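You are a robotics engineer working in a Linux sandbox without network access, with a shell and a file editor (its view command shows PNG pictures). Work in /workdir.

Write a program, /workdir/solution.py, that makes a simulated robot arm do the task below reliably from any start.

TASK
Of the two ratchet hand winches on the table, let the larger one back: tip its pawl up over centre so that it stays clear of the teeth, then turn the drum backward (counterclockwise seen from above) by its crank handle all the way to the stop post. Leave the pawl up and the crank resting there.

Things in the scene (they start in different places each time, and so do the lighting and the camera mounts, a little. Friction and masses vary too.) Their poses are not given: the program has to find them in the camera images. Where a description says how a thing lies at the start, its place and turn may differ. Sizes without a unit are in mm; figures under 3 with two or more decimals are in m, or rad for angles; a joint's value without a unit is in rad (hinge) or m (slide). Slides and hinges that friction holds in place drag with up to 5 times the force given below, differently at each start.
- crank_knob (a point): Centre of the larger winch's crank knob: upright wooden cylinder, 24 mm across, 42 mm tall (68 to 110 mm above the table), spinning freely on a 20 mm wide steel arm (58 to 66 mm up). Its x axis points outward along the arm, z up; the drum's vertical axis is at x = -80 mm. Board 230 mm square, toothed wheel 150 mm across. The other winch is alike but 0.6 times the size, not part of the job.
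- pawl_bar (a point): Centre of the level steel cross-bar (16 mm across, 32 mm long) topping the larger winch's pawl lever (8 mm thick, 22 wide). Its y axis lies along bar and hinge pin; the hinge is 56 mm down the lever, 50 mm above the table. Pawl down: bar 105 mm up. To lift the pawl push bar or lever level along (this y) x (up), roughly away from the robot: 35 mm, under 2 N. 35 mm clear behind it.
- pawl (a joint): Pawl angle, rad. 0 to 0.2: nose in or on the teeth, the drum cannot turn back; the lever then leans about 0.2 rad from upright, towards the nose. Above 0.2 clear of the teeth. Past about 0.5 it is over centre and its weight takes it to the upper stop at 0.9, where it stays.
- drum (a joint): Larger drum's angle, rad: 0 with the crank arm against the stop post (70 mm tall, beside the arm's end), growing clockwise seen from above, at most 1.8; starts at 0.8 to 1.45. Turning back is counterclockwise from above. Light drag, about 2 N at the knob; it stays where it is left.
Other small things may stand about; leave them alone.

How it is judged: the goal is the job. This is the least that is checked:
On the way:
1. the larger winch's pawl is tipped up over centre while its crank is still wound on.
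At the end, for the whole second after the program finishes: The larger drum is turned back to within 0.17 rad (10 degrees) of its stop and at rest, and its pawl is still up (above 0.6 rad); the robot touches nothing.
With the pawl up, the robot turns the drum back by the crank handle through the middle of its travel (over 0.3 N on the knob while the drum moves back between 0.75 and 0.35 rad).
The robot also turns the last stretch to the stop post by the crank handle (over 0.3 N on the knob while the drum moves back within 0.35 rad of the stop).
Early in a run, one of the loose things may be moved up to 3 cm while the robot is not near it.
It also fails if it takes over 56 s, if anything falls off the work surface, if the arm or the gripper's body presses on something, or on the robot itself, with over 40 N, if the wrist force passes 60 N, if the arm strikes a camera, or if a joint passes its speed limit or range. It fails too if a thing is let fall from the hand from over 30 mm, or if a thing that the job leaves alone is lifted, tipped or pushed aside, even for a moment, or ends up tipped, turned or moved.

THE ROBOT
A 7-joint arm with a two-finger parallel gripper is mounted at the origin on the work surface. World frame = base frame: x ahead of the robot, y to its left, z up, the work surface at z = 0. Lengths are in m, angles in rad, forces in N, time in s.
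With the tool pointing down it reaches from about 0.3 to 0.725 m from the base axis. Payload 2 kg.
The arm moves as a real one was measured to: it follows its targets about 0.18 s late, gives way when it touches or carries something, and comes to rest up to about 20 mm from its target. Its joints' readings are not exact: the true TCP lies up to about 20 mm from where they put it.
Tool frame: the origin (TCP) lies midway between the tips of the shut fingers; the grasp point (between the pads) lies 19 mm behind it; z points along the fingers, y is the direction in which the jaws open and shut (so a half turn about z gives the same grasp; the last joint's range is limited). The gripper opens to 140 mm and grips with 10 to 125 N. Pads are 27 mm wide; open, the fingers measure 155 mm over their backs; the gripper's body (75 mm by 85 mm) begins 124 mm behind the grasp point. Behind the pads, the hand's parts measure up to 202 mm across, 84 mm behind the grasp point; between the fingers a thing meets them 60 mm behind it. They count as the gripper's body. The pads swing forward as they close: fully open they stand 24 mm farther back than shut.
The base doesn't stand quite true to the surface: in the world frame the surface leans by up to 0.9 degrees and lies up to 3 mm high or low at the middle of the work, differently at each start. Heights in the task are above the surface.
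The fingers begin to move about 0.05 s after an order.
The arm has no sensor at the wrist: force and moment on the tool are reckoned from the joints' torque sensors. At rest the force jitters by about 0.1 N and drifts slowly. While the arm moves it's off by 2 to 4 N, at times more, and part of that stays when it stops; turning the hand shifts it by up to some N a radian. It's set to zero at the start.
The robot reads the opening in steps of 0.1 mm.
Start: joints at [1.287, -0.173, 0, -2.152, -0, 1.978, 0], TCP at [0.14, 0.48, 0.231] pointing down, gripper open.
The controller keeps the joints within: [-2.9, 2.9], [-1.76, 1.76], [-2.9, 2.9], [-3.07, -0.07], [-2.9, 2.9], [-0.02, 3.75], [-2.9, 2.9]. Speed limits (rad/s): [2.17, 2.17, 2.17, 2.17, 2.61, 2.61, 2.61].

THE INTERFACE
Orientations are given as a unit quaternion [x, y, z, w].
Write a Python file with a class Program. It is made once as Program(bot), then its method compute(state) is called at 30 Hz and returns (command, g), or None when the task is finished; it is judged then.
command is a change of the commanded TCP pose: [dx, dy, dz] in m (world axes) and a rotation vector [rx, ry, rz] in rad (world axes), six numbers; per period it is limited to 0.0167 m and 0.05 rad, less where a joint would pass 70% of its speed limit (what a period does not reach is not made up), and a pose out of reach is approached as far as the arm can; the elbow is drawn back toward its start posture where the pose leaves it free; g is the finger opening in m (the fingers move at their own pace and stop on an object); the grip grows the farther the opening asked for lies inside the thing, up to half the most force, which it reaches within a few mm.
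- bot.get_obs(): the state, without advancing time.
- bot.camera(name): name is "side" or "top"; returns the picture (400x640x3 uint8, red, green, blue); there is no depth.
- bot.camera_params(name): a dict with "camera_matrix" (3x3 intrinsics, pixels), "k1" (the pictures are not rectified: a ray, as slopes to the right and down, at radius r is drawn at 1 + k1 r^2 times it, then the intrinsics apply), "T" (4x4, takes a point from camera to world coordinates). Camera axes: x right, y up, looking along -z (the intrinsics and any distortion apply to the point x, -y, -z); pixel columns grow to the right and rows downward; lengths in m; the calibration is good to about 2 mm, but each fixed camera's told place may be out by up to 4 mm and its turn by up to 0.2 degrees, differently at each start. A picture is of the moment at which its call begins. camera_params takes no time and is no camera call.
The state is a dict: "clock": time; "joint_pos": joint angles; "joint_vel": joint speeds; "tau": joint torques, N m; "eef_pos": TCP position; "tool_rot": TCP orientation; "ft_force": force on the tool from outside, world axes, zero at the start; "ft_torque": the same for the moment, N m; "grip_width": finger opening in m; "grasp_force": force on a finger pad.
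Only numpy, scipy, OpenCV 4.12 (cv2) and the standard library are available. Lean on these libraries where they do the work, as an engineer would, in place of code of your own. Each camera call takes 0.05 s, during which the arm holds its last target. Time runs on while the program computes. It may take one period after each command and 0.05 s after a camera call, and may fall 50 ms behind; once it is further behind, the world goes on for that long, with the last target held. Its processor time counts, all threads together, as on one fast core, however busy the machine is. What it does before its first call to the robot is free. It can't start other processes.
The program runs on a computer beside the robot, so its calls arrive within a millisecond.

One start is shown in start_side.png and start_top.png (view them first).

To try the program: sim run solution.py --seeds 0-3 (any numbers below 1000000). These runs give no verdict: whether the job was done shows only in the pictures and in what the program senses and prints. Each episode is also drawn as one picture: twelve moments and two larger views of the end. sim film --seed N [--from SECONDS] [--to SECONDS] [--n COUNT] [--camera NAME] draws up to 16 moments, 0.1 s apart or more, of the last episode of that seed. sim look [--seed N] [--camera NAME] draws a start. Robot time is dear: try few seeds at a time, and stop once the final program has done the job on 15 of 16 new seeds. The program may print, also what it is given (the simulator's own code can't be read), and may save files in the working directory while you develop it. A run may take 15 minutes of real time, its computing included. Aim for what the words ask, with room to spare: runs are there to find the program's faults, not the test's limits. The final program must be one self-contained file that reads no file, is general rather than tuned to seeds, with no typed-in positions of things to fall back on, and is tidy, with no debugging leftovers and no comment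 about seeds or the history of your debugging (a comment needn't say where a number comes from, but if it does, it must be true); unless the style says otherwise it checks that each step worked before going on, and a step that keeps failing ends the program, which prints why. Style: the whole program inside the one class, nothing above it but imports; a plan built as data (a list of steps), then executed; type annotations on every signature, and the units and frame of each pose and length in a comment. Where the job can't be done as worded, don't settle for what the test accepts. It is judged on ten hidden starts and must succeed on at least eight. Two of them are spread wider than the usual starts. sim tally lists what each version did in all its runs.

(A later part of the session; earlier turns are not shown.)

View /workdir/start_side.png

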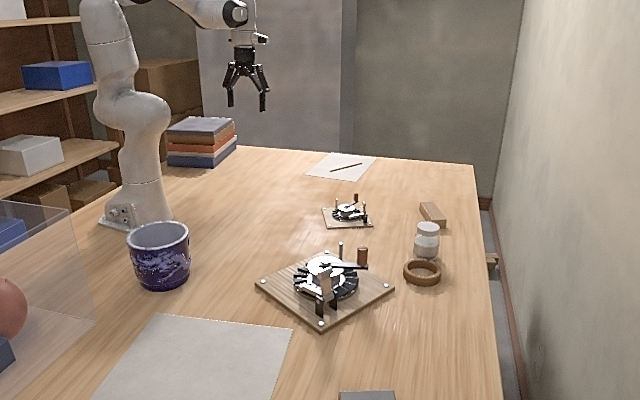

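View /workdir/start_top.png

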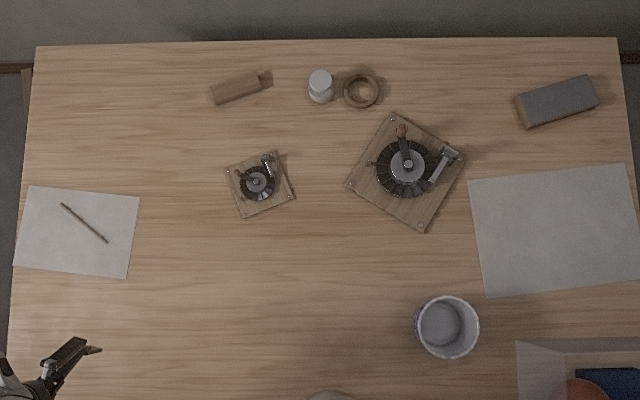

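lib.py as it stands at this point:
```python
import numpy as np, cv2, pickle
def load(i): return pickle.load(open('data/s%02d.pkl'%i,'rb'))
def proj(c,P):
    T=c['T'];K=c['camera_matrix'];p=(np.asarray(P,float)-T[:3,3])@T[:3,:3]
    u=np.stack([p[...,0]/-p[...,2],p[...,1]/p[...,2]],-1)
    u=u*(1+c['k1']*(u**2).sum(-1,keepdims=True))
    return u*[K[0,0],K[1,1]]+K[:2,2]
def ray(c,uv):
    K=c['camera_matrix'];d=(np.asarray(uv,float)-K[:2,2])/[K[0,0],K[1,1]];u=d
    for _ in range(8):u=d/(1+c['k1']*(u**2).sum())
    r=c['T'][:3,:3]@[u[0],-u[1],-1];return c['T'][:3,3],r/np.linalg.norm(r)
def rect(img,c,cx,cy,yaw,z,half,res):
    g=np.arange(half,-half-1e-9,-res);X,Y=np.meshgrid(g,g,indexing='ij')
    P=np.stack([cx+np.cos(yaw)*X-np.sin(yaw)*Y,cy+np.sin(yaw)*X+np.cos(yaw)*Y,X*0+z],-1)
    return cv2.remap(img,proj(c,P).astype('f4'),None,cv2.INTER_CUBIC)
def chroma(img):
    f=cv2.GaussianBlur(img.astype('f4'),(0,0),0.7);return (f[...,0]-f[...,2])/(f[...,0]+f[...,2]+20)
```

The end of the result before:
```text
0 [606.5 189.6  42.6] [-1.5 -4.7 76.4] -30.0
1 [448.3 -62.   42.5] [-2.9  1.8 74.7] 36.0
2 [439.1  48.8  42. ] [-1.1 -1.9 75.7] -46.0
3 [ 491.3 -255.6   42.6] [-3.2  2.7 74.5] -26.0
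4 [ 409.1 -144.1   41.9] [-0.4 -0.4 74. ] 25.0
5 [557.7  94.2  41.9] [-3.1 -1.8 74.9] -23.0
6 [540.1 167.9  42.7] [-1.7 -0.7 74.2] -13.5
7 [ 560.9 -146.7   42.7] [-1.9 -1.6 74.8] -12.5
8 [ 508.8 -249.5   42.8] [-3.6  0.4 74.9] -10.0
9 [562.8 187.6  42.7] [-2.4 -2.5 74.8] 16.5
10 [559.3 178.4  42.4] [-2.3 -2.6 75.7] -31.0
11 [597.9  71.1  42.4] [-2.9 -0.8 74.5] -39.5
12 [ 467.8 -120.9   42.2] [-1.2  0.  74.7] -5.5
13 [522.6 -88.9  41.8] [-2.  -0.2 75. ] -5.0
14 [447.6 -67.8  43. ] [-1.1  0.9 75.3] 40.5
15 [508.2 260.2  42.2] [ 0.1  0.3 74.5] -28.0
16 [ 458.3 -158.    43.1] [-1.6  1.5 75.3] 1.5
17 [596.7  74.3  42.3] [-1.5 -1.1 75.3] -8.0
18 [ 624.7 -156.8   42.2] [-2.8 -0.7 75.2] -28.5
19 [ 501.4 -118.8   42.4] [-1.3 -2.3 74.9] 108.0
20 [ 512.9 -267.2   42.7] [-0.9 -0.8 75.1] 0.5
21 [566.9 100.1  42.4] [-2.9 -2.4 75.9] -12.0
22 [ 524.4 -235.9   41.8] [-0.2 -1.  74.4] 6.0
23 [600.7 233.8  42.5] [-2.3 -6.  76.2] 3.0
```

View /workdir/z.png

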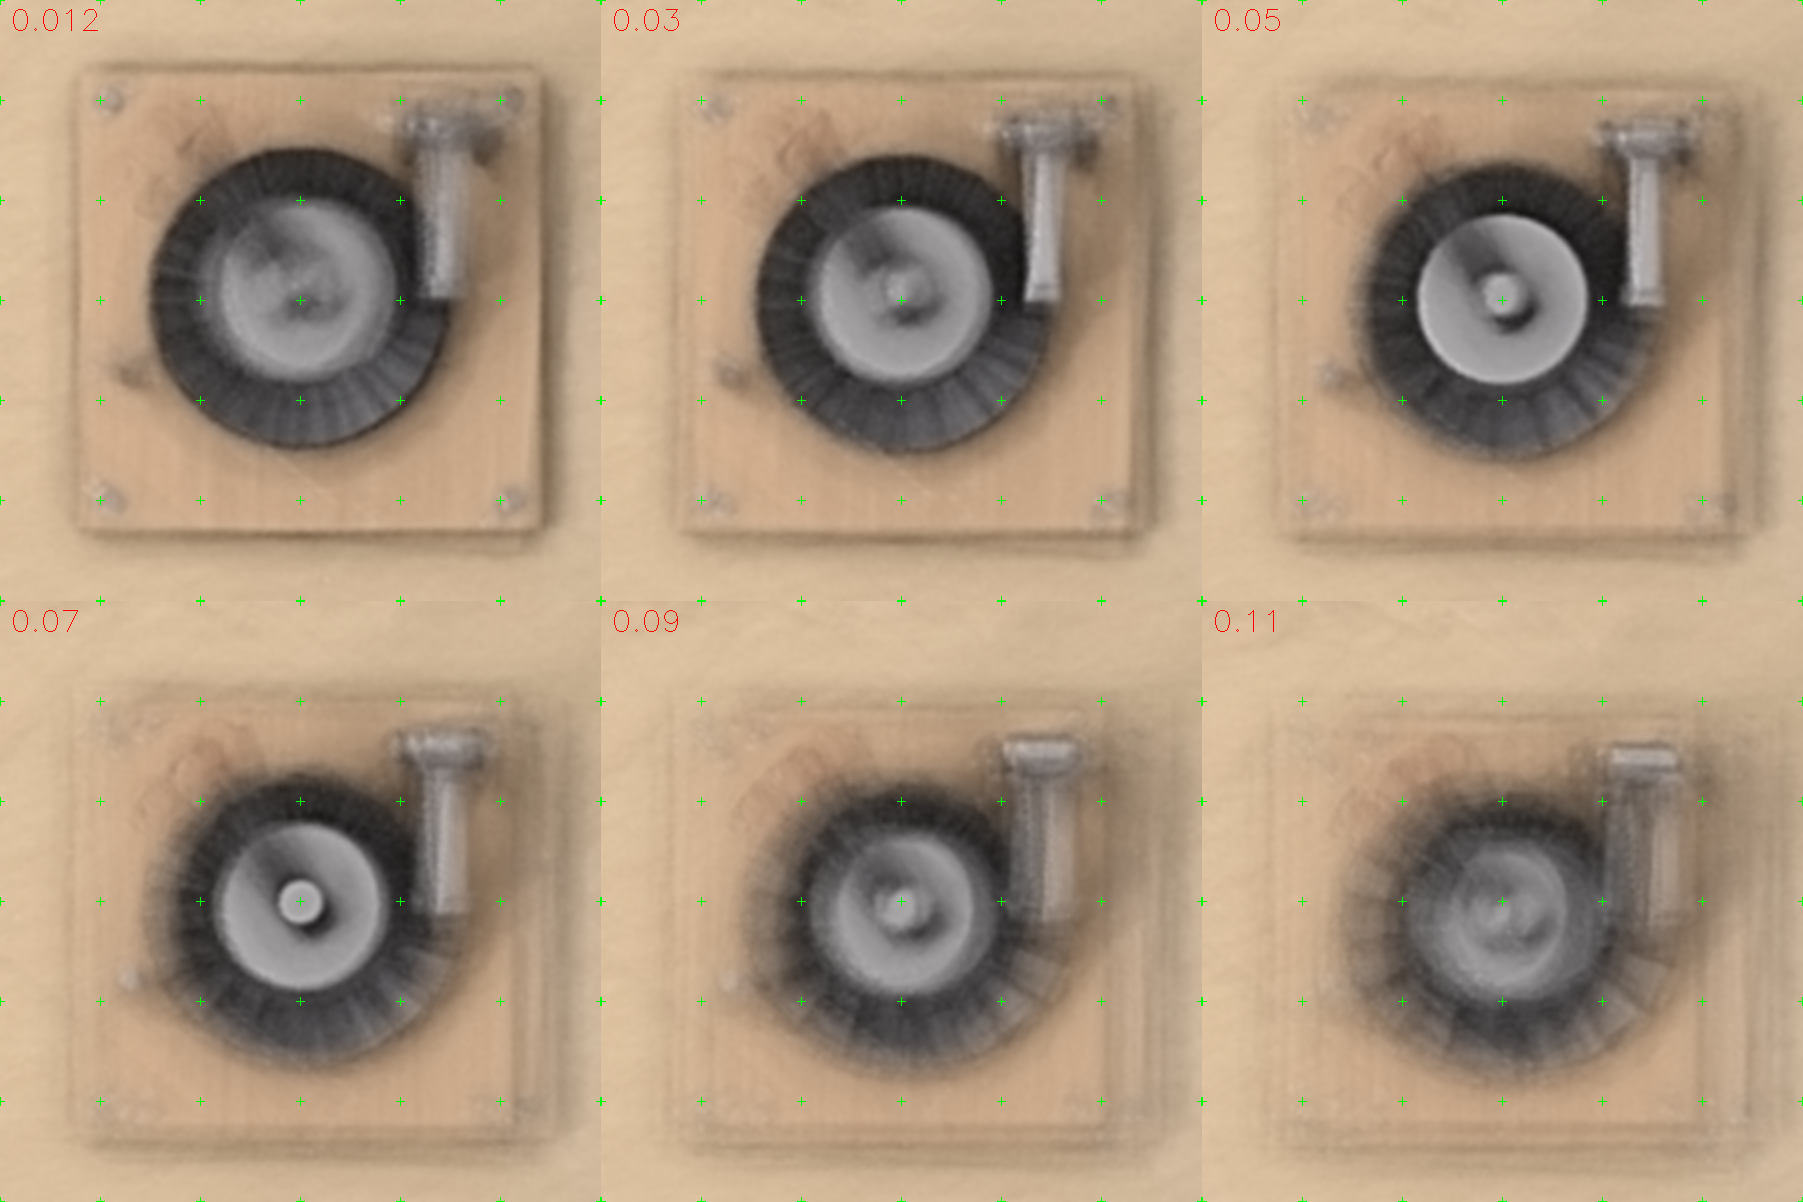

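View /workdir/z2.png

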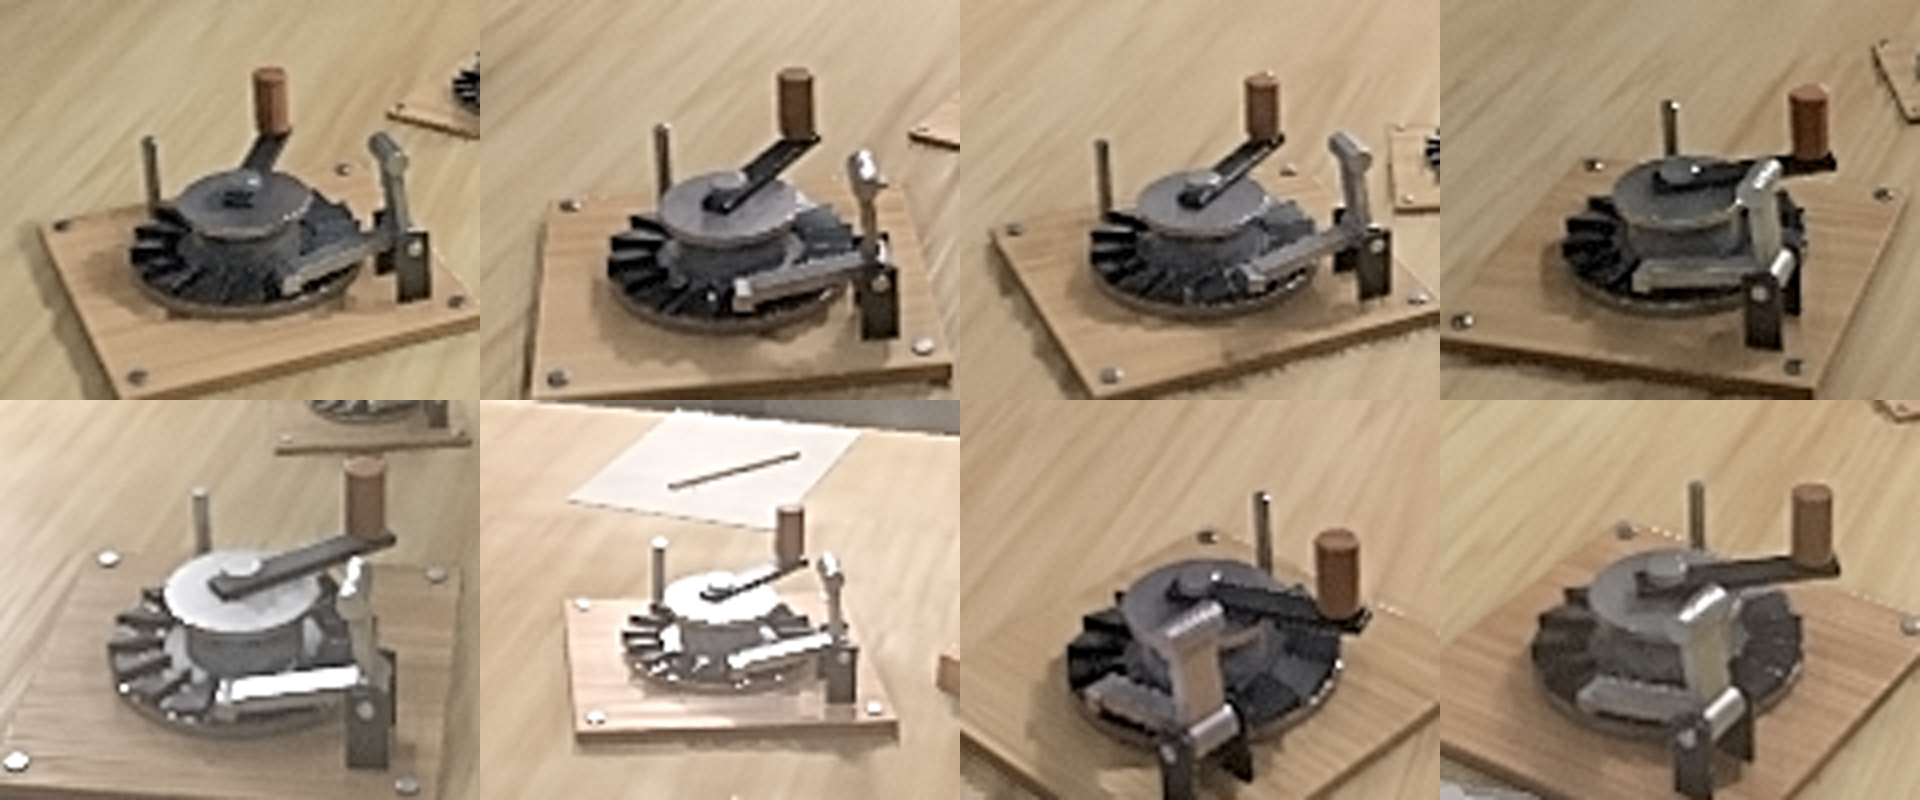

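```bash
cd /workdir; cat > exp1.py <<'E'
import numpy as np, pickle, time
from scipy.spatial.transform import Rotation as R
def ori(yaw,tx=0,ty=0): return R.from_rotvec([tx,ty,0])*R.from_euler('z',yaw)*R.from_euler('x',np.pi)
class Program:
    def __init__(s,bot):
        s.bot=bot;s.gen=None;s.log=[];s.shots=[];s.g=.14
    def compute(s,st):
        s.st=st
        if s.gen is None:
            s.p=st['eef_pos'].copy();s.r=R.from_quat(st['tool_rot']);s.gen=s.run()
        s.log.append(dict(st,cmd=s.p.copy(),cr=s.r.as_quat(),g=s.g))
        c=next(s.gen,None)
        if c is None:
            pickle.dump((s.log,s.shots,{n:s.bot.camera_params(n) for n in('top','side')}),open('data/e_%d.pkl'%time.time_ns(),'wb'));return None
        return c,s.g
    def move(s,p,r,T):
        p0=s.p.copy();r0=s.r;rv=(r*r0.inv()).as_rotvec();n=int(T*30)
        for k in range(1,n+1):
            u=k/n;u=u*u*(3-2*u);q=p0+u*(p-p0);rr=R.from_rotvec(u*rv)*r0
            c=np.r_[q-s.p,(rr*s.r.inv()).as_rotvec()];s.p=q;s.r=rr;yield c
    def wait(s,T):
        for k in range(int(T*30)):yield np.zeros(6)
    def shot(s): s.shots.append((s.bot.get_obs(),s.bot.camera('top'),s.bot.camera('side')))
    def run(s):
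        s.shot()
        for p,r,T in (([.5,.1,.2],ori(0),3),([.5,.1,.16],ori(np.pi/2),2),([.55,-.15,.16],ori(np.pi/2),2),([.55,-.15,.16],ori(0,0,-.5),2.5),([.5,.1,.16],ori(0,0,-.5),2),([.5,.1,.16],ori(np.pi/2,-.45,0),2.5)):
            yield from s.move(np.array(p),r,T)
            yield from s.wait(1)
            s.shot();s.g=.14-s.g
            yield from s.wait(1.4)
            s.shot()
E
sim run exp1.py --seeds 12; python3 -c "
import pickle,glob,numpy as np,cv2
from lib import *
from scipy.spatial.transform import Rotation as R
np.set_printoptions(precision=1,suppress=True,linewidth=200)
log,sh,cam=pickle.load(open(sorted(glob.glob('data/e_*'))[-1],'rb'))
for l in log[::10]:print(round(l['clock'],2),(l['eef_pos']-l['cmd'])*1e3,np.degrees((R.from_quat(l['tool_rot'])*R.from_quat(l['cr']).inv()).as_rotvec()),l['ft_force'],round(l['grip_width'],4))
for k,n in ((1,'top'),(2,'side')):
  o=[]
  for s in sh[1:]:
    im=s[k][...,::-1];u=proj(cam[n],s[0]['eef_pos']);c=u.astype(int)
    im=cv2.resize(cv2.getRectSubPix(np.ascontiguousarray(im),(160,160),(float(u[0]),float(u[1]))),None,fx=3,fy=3,interpolation=cv2.INTER_CUBIC);cv2.circle(im,(240,240),3,(0,255,0),-1);o.append(im)
  cv2.imwrite(f'z{k}.png',np.vstack([np.hstack(o[j*4:j*4+4]) for j in range(3)]))
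"
```

View /workdir/z1.png

View /workdir/z2.png

```text
seed 12: ran (31.0 s)
  peaks (forces smoothed over 0.04 s; joint_speed as a share of its limit): {'wrist_N': 0.75, 'joint_speed': 0.45}
seed 12 drawn, picture: /workdir/pics/film_25_12.png
1 run
0.0 [0. 0. 0.] [0. 0. 0.] [0. 0. 0.] 0.1399
0.43 [-11.3  12.5   0.8] [-0.   0.   2.4] [-1.   0.5 -0.1] 0.1399
0.77 [-21.   29.5  -2.3] [-0.6  0.6  5.3] [-2.8  0.7  0.5] 0.1399
1.1 [-26.9  36.6  -0.2] [-0.7  1.   6.8] [-3.2  2.3  0.1] 0.1399
1.43 [-30.8  37.2   1.5] [-0.9  1.2  7.7] [-1.7  1.7 -1. ] 0.1399
1.77 [-32.3  35.9   2. ] [-0.6  1.3  7.9] [-4.1  0.1 -1.7] 0.1399
2.1 [-34.3  31.7   4. ] [0.2 1.  7.5] [-3.   2.1  0.3] 0.1399
2.43 [-36.2  24.3   1.5] [0.7 0.5 6.5] [-3.2  0.7 -0.6] 0.1399
2.77 [-26.7  12.2   0.7] [-0.2  0.2  4.9] [-2.2  1.5 -0.6] 0.1399
3.1 [-13.6  -1.   -1.3] [-0.5  0.3  2.4] [-0.6  0.3  0.7] 0.1399
3.43 [-7.3 -5.4 -2.3] [-0.5  0.4  1.3] [-2.9  1.   0.4] 0.1399
3.77 [-7.4 -4.3 -1.6] [-0.6  0.3  1.2] [-2.4  1.6 -0.1] 0.1399
4.1 [-7.3 -4.5 -1.5] [-0.6  0.3  1. ] [-2.7  1.7 -0.5] 0.1399
4.53 [-7.4 -4.5 -1.5] [-0.6  0.3  0.8] [-2.8  2.  -0.8] 0.0719
4.87 [-7.4 -4.5 -1.5] [-0.7  0.3  0.7] [-2.9  2.  -0.8] 0.0
5.2 [-7.4 -4.5 -1.5] [-0.7  0.3  0.6] [-2.9  1.9 -0.5] 0.0
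5.53 [-7.5 -4.5 -1.5] [-0.7  0.3  0.5] [-2.8  1.9 -0.7] 0.0
5.97 [-7.5 -4.3  0.3] [-0.8  0.3 -3.7] [-2.1  2.2 -0.2] 0.0
6.3 [-7.  -3.9  4.3] [-0.9  0.3 -9.8] [-1.8  0.6 -0.5] 0.0
6.63 [-4.4 -3.4  7.2] [ -0.8   0.4 -12.9] [-1.7 -0.2  1.3] 0.0
6.97 [-3.3 -2.5  7.4] [ -0.8   0.6 -13.1] [1.  2.2 1.6] 0.0
7.3 [-4.  -2.3  5.9] [ -0.7   0.8 -10.4] [-3.8  0.5  1.6] 0.0
7.63 [-4.5 -2.8  3.1] [-0.7  1.  -5. ] [-1.8 -1.   1.5] 0.0
7.97 [-4.6 -3.4  1.3] [-0.7  1.1 -0.9] [-1.7 -0.6  0.8] 0.0
8.3 [-4.6 -3.1  1.4] [-0.7  1.1 -0.7] [-1.8 -0.8  0.9] 0.0
8.63 [-4.6 -3.1  1.5] [-0.7  1.1 -0.7] [-1.6 -0.6  0.8] 0.0
9.07 [-4.6 -3.1  1.5] [-0.7  1.1 -0.7] [-1.8 -0.4  1.1] 0.0515
9.4 [-4.6 -3.1  1.5] [-0.7  1.1 -0.7] [-1.7 -0.6  1.5] 0.1348
9.73 [-4.6 -3.1  1.5] [-0.7  1.1 -0.7] [-1.7 -0.9  1.1] 0.1399
10.07 [-4.6 -3.1  1.6] [-0.7  1.1 -0.7] [-1.8 -0.9  1. ] 0.1399
10.5 [-5.9  3.5  1.6] [-0.7  1.1 -0.7] [-1.8 -0.6  0.8] 0.1399
10.83 [-10.2  22.9   1.4] [-0.7  1.1 -0.6] [-2.3 -0.2  0.8] 0.1399
11.17 [-15.   31.1  -0.3] [-0.4  1.1 -0.6] [-2.8 -1.3 -0.8] 0.1399
11.5 [-19.2  32.6  -1.2] [-0.2  1.  -0.6] [-1.5 -0.   1.7] 0.1399
11.83 [-16.7  27.   -1.4] [-0.3  0.6 -0.6] [-2.   0.3  0. ] 0.1399
12.17 [-11.   13.4  -2.7] [-0.4  0.2 -0.7] [-0.8 -0.2 -0.1] 0.1399
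12.5 [-5.4 -2.5 -4. ] [-0.5  0.  -0.8] [-2.3  0.5 -0.2] 0.1399
12.83 [-4. -1. -4.] [-0.5 -0.  -0.6] [-3.2  1.5 -0.5] 0.1399
13.17 [-3.9 -0.8 -4.1] [-0.4 -0.1 -0.6] [-3.3  1.8 -0.5] 0.1399
13.6 [-3.7 -0.5 -4.1] [-0.3 -0.1 -0.6] [-3.5  1.8 -0.6] 0.1052
13.93 [-3.7 -0.2 -4.2] [-0.2 -0.1 -0.6] [-3.4  1.9  0.2] 0.0218
14.27 [-3.6  0.  -4.2] [-0.2 -0.1 -0.6] [-3.4  1.7  0.2] 0.0
14.6 [-3.5  0.3 -4.2] [-0.1 -0.1 -0.6] [-3.5  1.6  0.3] 0.0
15.03 [-3.4  0.4 -4.2] [-0.2  0.1  0.1] [-3.3  1.4  0.3] 0.0
15.37 [-3.9 -1.5 -4.2] [-1.3  1.7  5.7] [-3.1  0.7 -0.7] 0.0
15.7 [ 0.5 -2.8 -4.8] [-1.7  3.5  9.2] [-2.9  1.6  1.1] 0.0
16.03 [ 4.7 -3.4 -6.9] [-2.2  3.8 11. ] [-3.5  1.1  0.2] 0.0
16.37 [ 5.7 -3.5 -6.5] [-2.3  3.6 11.3] [-1.4  0.   1.1] 0.0
16.7 [ 5.4 -3.1 -6.8] [-2.1  3.2 10.1] [-1.4  0.5  1.6] 0.0
17.03 [ 4.6 -1.1 -7. ] [-1.5  2.6  7.6] [-2.   0.7 -0.8] 0.0
17.37 [ 2.7 -0.1 -7.1] [-0.6  1.6  3.6] [-2.2  1.4 -1.3] 0.0
17.7 [ 0.9 -0.8 -6.9] [0.  1.2 1.3] [-1.4  0.2 -0.3] 0.0
18.03 [ 1.  -1.  -6.6] [0.1 1.1 1.2] [-1.8  0.6 -0.5] 0.0
18.37 [ 1.  -1.3 -6.6] [0.1 1.1 1. ] [-1.8  0.9 -0.4] 0.0
18.8 [ 1.1 -1.4 -6.6] [0.2 1.1 1. ] [-1.7  0.7 -0.1] 0.0599
19.13 [ 1.3 -1.1 -6.5] [0.3 1.  0.9] [-1.6  0.8  0.4] 0.1395
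19.47 [ 1.4 -0.9 -6.4] [0.4 1.  0.9] [-1.2  1.3  0.3] 0.1399
19.8 [ 1.6 -0.7 -6.4] [0.5 0.9 0.8] [-1.2  1.4  0.2] 0.1399
20.23 [ 3.4 -9.3 -6.5] [0.5 0.9 0.8] [-0.5  1.9  0.4] 0.1399
20.57 [  8.1 -28.5  -7.6] [0.6 1.1 0.6] [-0.7  2.6 -0.5] 0.1399
20.9 [ 11.8 -32.8  -7.4] [0.7 1.3 0.7] [-1.   0.7 -0.9] 0.1399
21.23 [ 11.  -30.6  -6.6] [0.7 1.4 0.8] [-1.4  0.4 -0.2] 0.1399
21.57 [  8.2 -22.5  -5.5] [0.6 1.2 0.8] [-1.5  0.  -0.3] 0.1399
21.9 [ 5.2 -8.6 -4.3] [0.5 0.8 0.8] [-0.8  1.5 -0.7] 0.1399
22.23 [ 2.8  2.2 -3.9] [0.3 0.6 0.7] [-0.9  1.9  0. ] 0.1399
22.57 [ 2.5  1.8 -4.1] [0.1 0.6 0.7] [-0.7  1.5 -0.6] 0.1399
22.9 [ 2.3  1.3 -3.5] [0.  0.6 0.6] [-1.1  1.6 -0.8] 0.1399
23.33 [ 2.   1.  -3.1] [-0.   0.6  0.6] [-1.4  1.2 -0.9] 0.0969
23.67 [ 1.8  0.6 -2.7] [-0.1  0.5  0.6] [-1.3  1.6 -1.1] 0.0135
24.0 [ 1.6  0.4 -2.4] [-0.1  0.5  0.6] [-0.6  1.8 -1.8] 0.0
24.33 [ 1.5  0.2 -2. ] [-0.2  0.5  0.6] [-0.4  2.  -1.7] 0.0
24.77 [ 1.3  0.  -1.7] [ 0.3 -0.1 -0.4] [-0.2  2.2 -1.3] 0.0
25.1 [-1.8 -0.5 -2.4] [ 2.8 -3.2 -5.5] [-1.5  2.2 -0.8] 0.0
25.43 [-6.4 -1.9 -0.1] [ 4.3 -5.  -8.6] [-2.4  0.3 -2.1] 0.0
25.77 [-7.5 -1.1  0.6] [  5.3  -5.8 -10.1] [-3.5  1.4 -0.3] 0.0
26.1 [-7.8  0.4 -0.2] [  5.6  -5.8 -10.2] [-1.7  1.1  0.5] 0.0
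26.43 [-6.7  0.7 -2.3] [ 5.3 -5.1 -9. ] [-1.5 -0.3 -0.1] 0.0
26.77 [-5.3  1.5 -4.8] [ 4.2 -3.6 -6.4] [-2.1  0.6  0.3] 0.0
27.1 [-4.3  3.9 -6.7] [ 2.4 -1.5 -2.5] [-2.1  2.  -0.8] 0.0
27.43 [-3.3  5.2 -7.1] [ 1.6 -0.6 -0.8] [-1.2  1.4 -0.4] 0.0
27.77 [-2.7  4.2 -6.7] [ 1.5 -0.6 -0.7] [-1.7  1.6 -0.4] 0.0
28.1 [-2.6  4.1 -6.6] [ 1.5 -0.6 -0.7] [-1.6  1.4 -0.3] 0.0
28.53 [-2.5  3.7 -6.5] [ 1.4 -0.6 -0.6] [-1.6  1.8  0. ] 0.0682
28.87 [-2.3  3.5 -6.4] [ 1.3 -0.6 -0.6] [-1.2  1.8  0.2] 0.1399
29.2 [-2.2  3.3 -6.3] [ 1.3 -0.6 -0.6] [-1.2  1.7  0.2] 0.1399
29.53 [-2.1  3.  -6.2] [ 1.2 -0.7 -0.6] [-1.6  2.1  0.3] 0.1399
```

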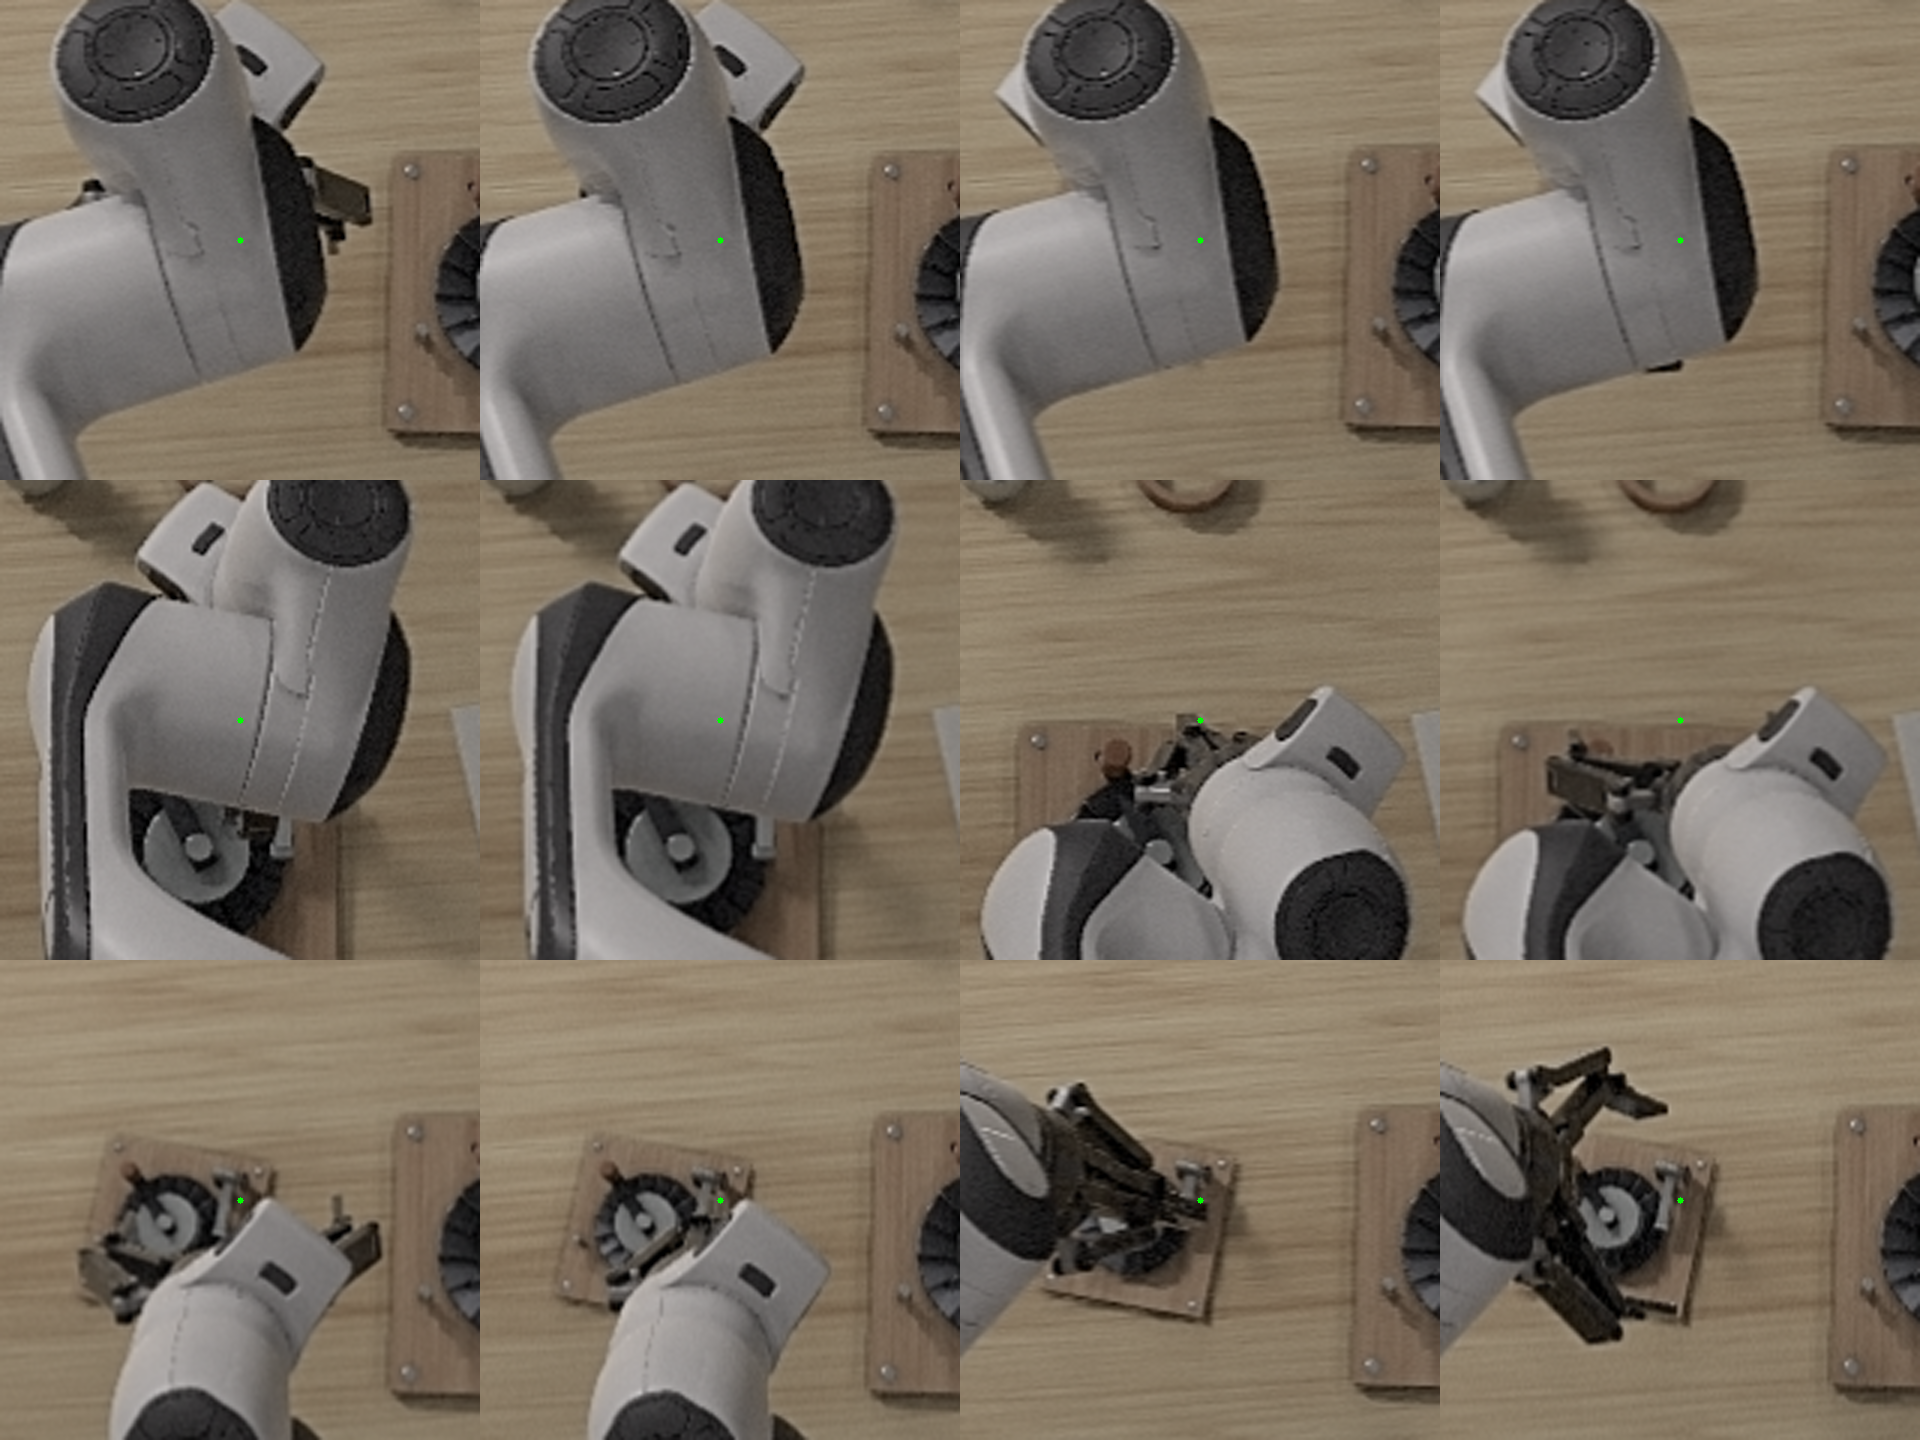

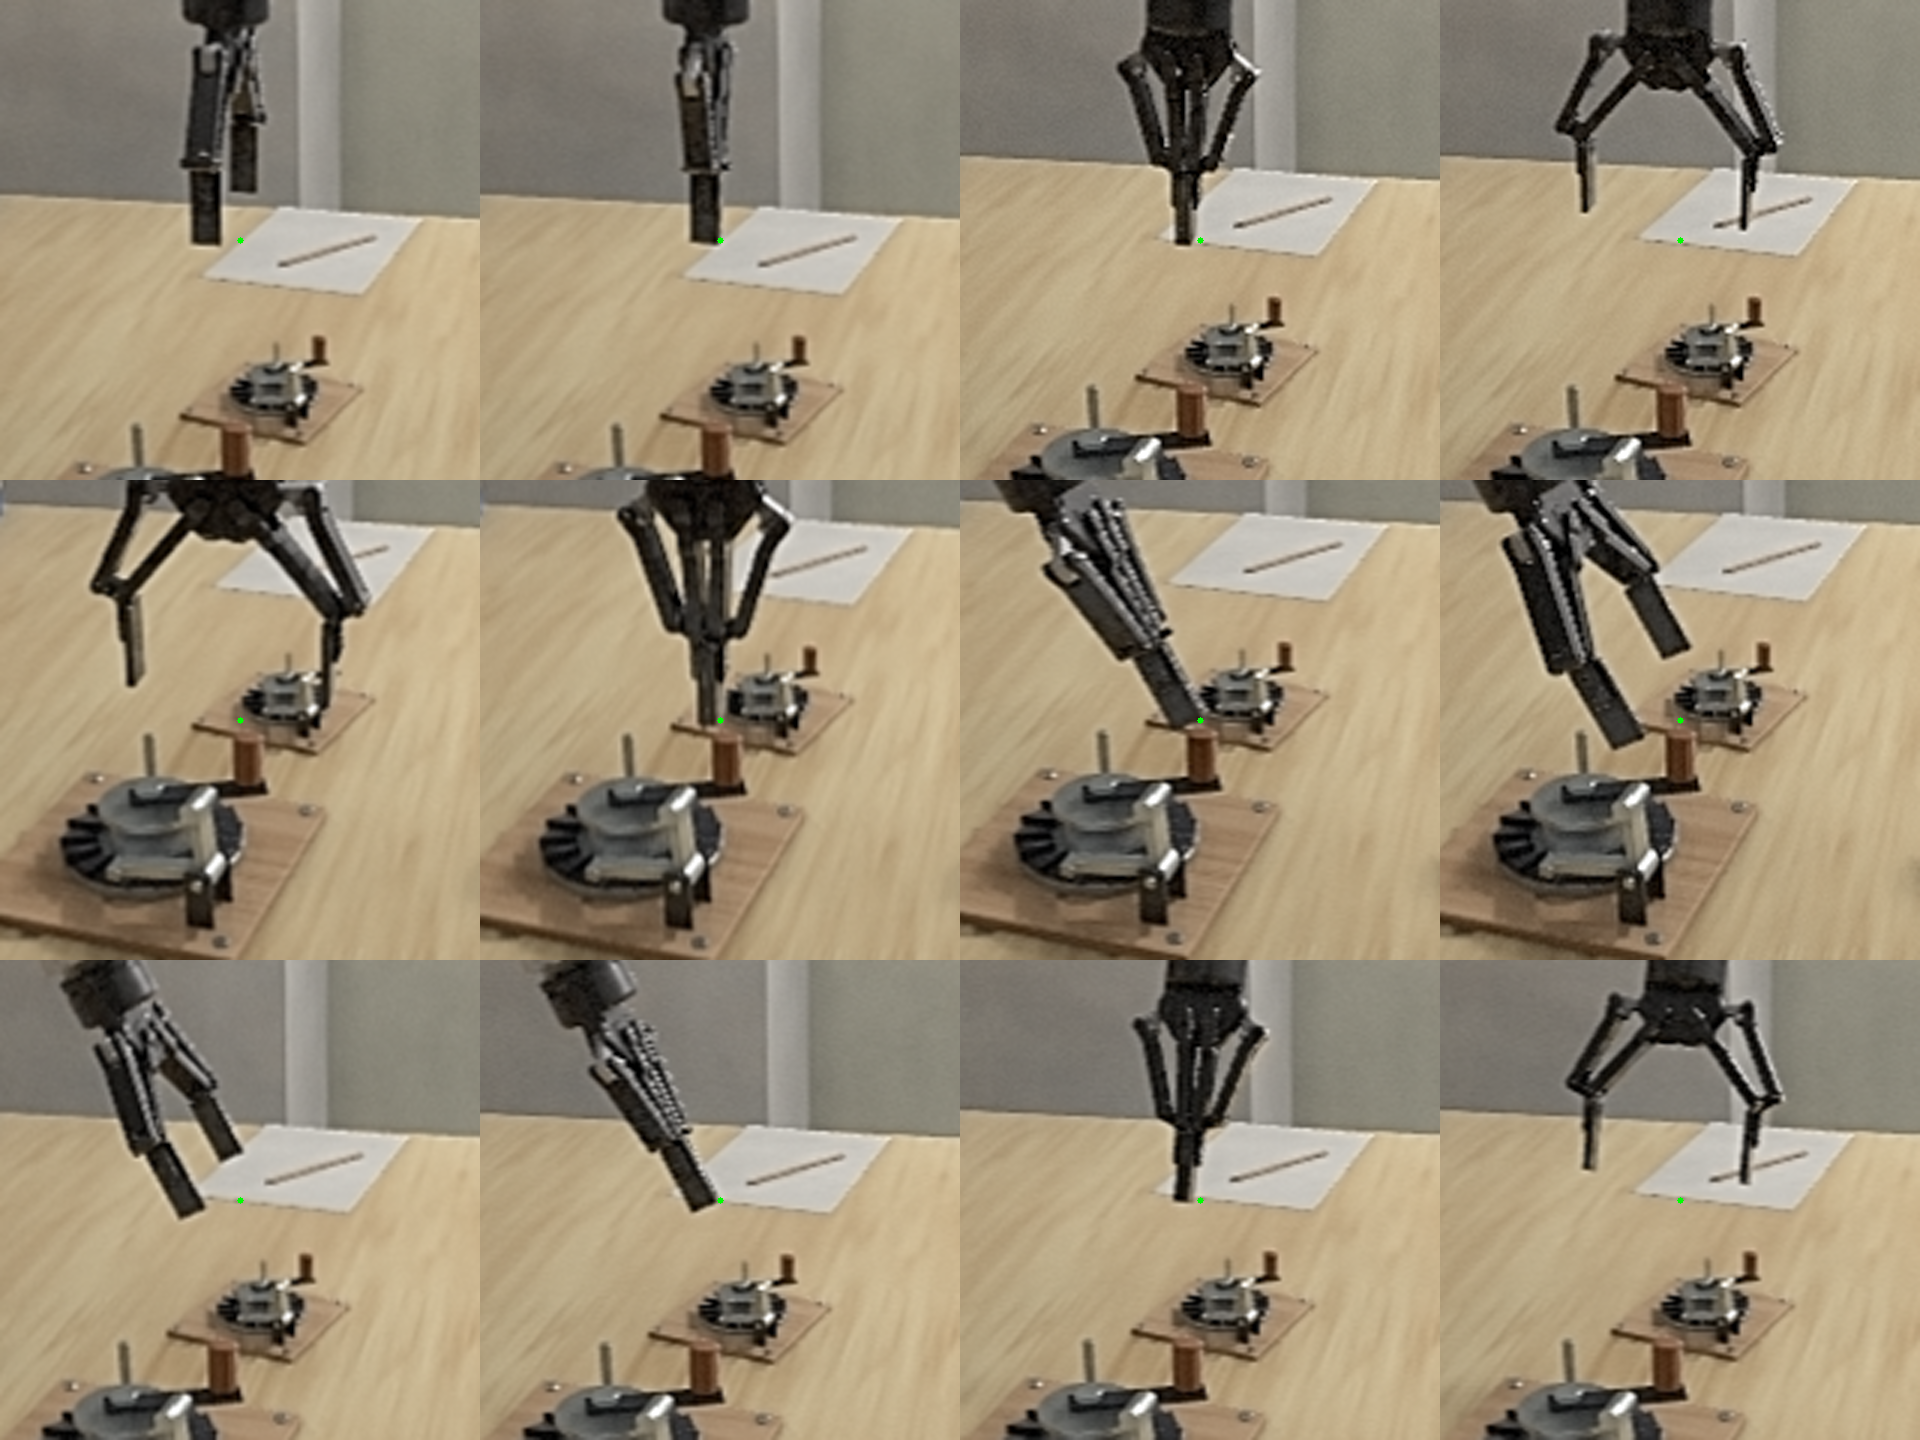

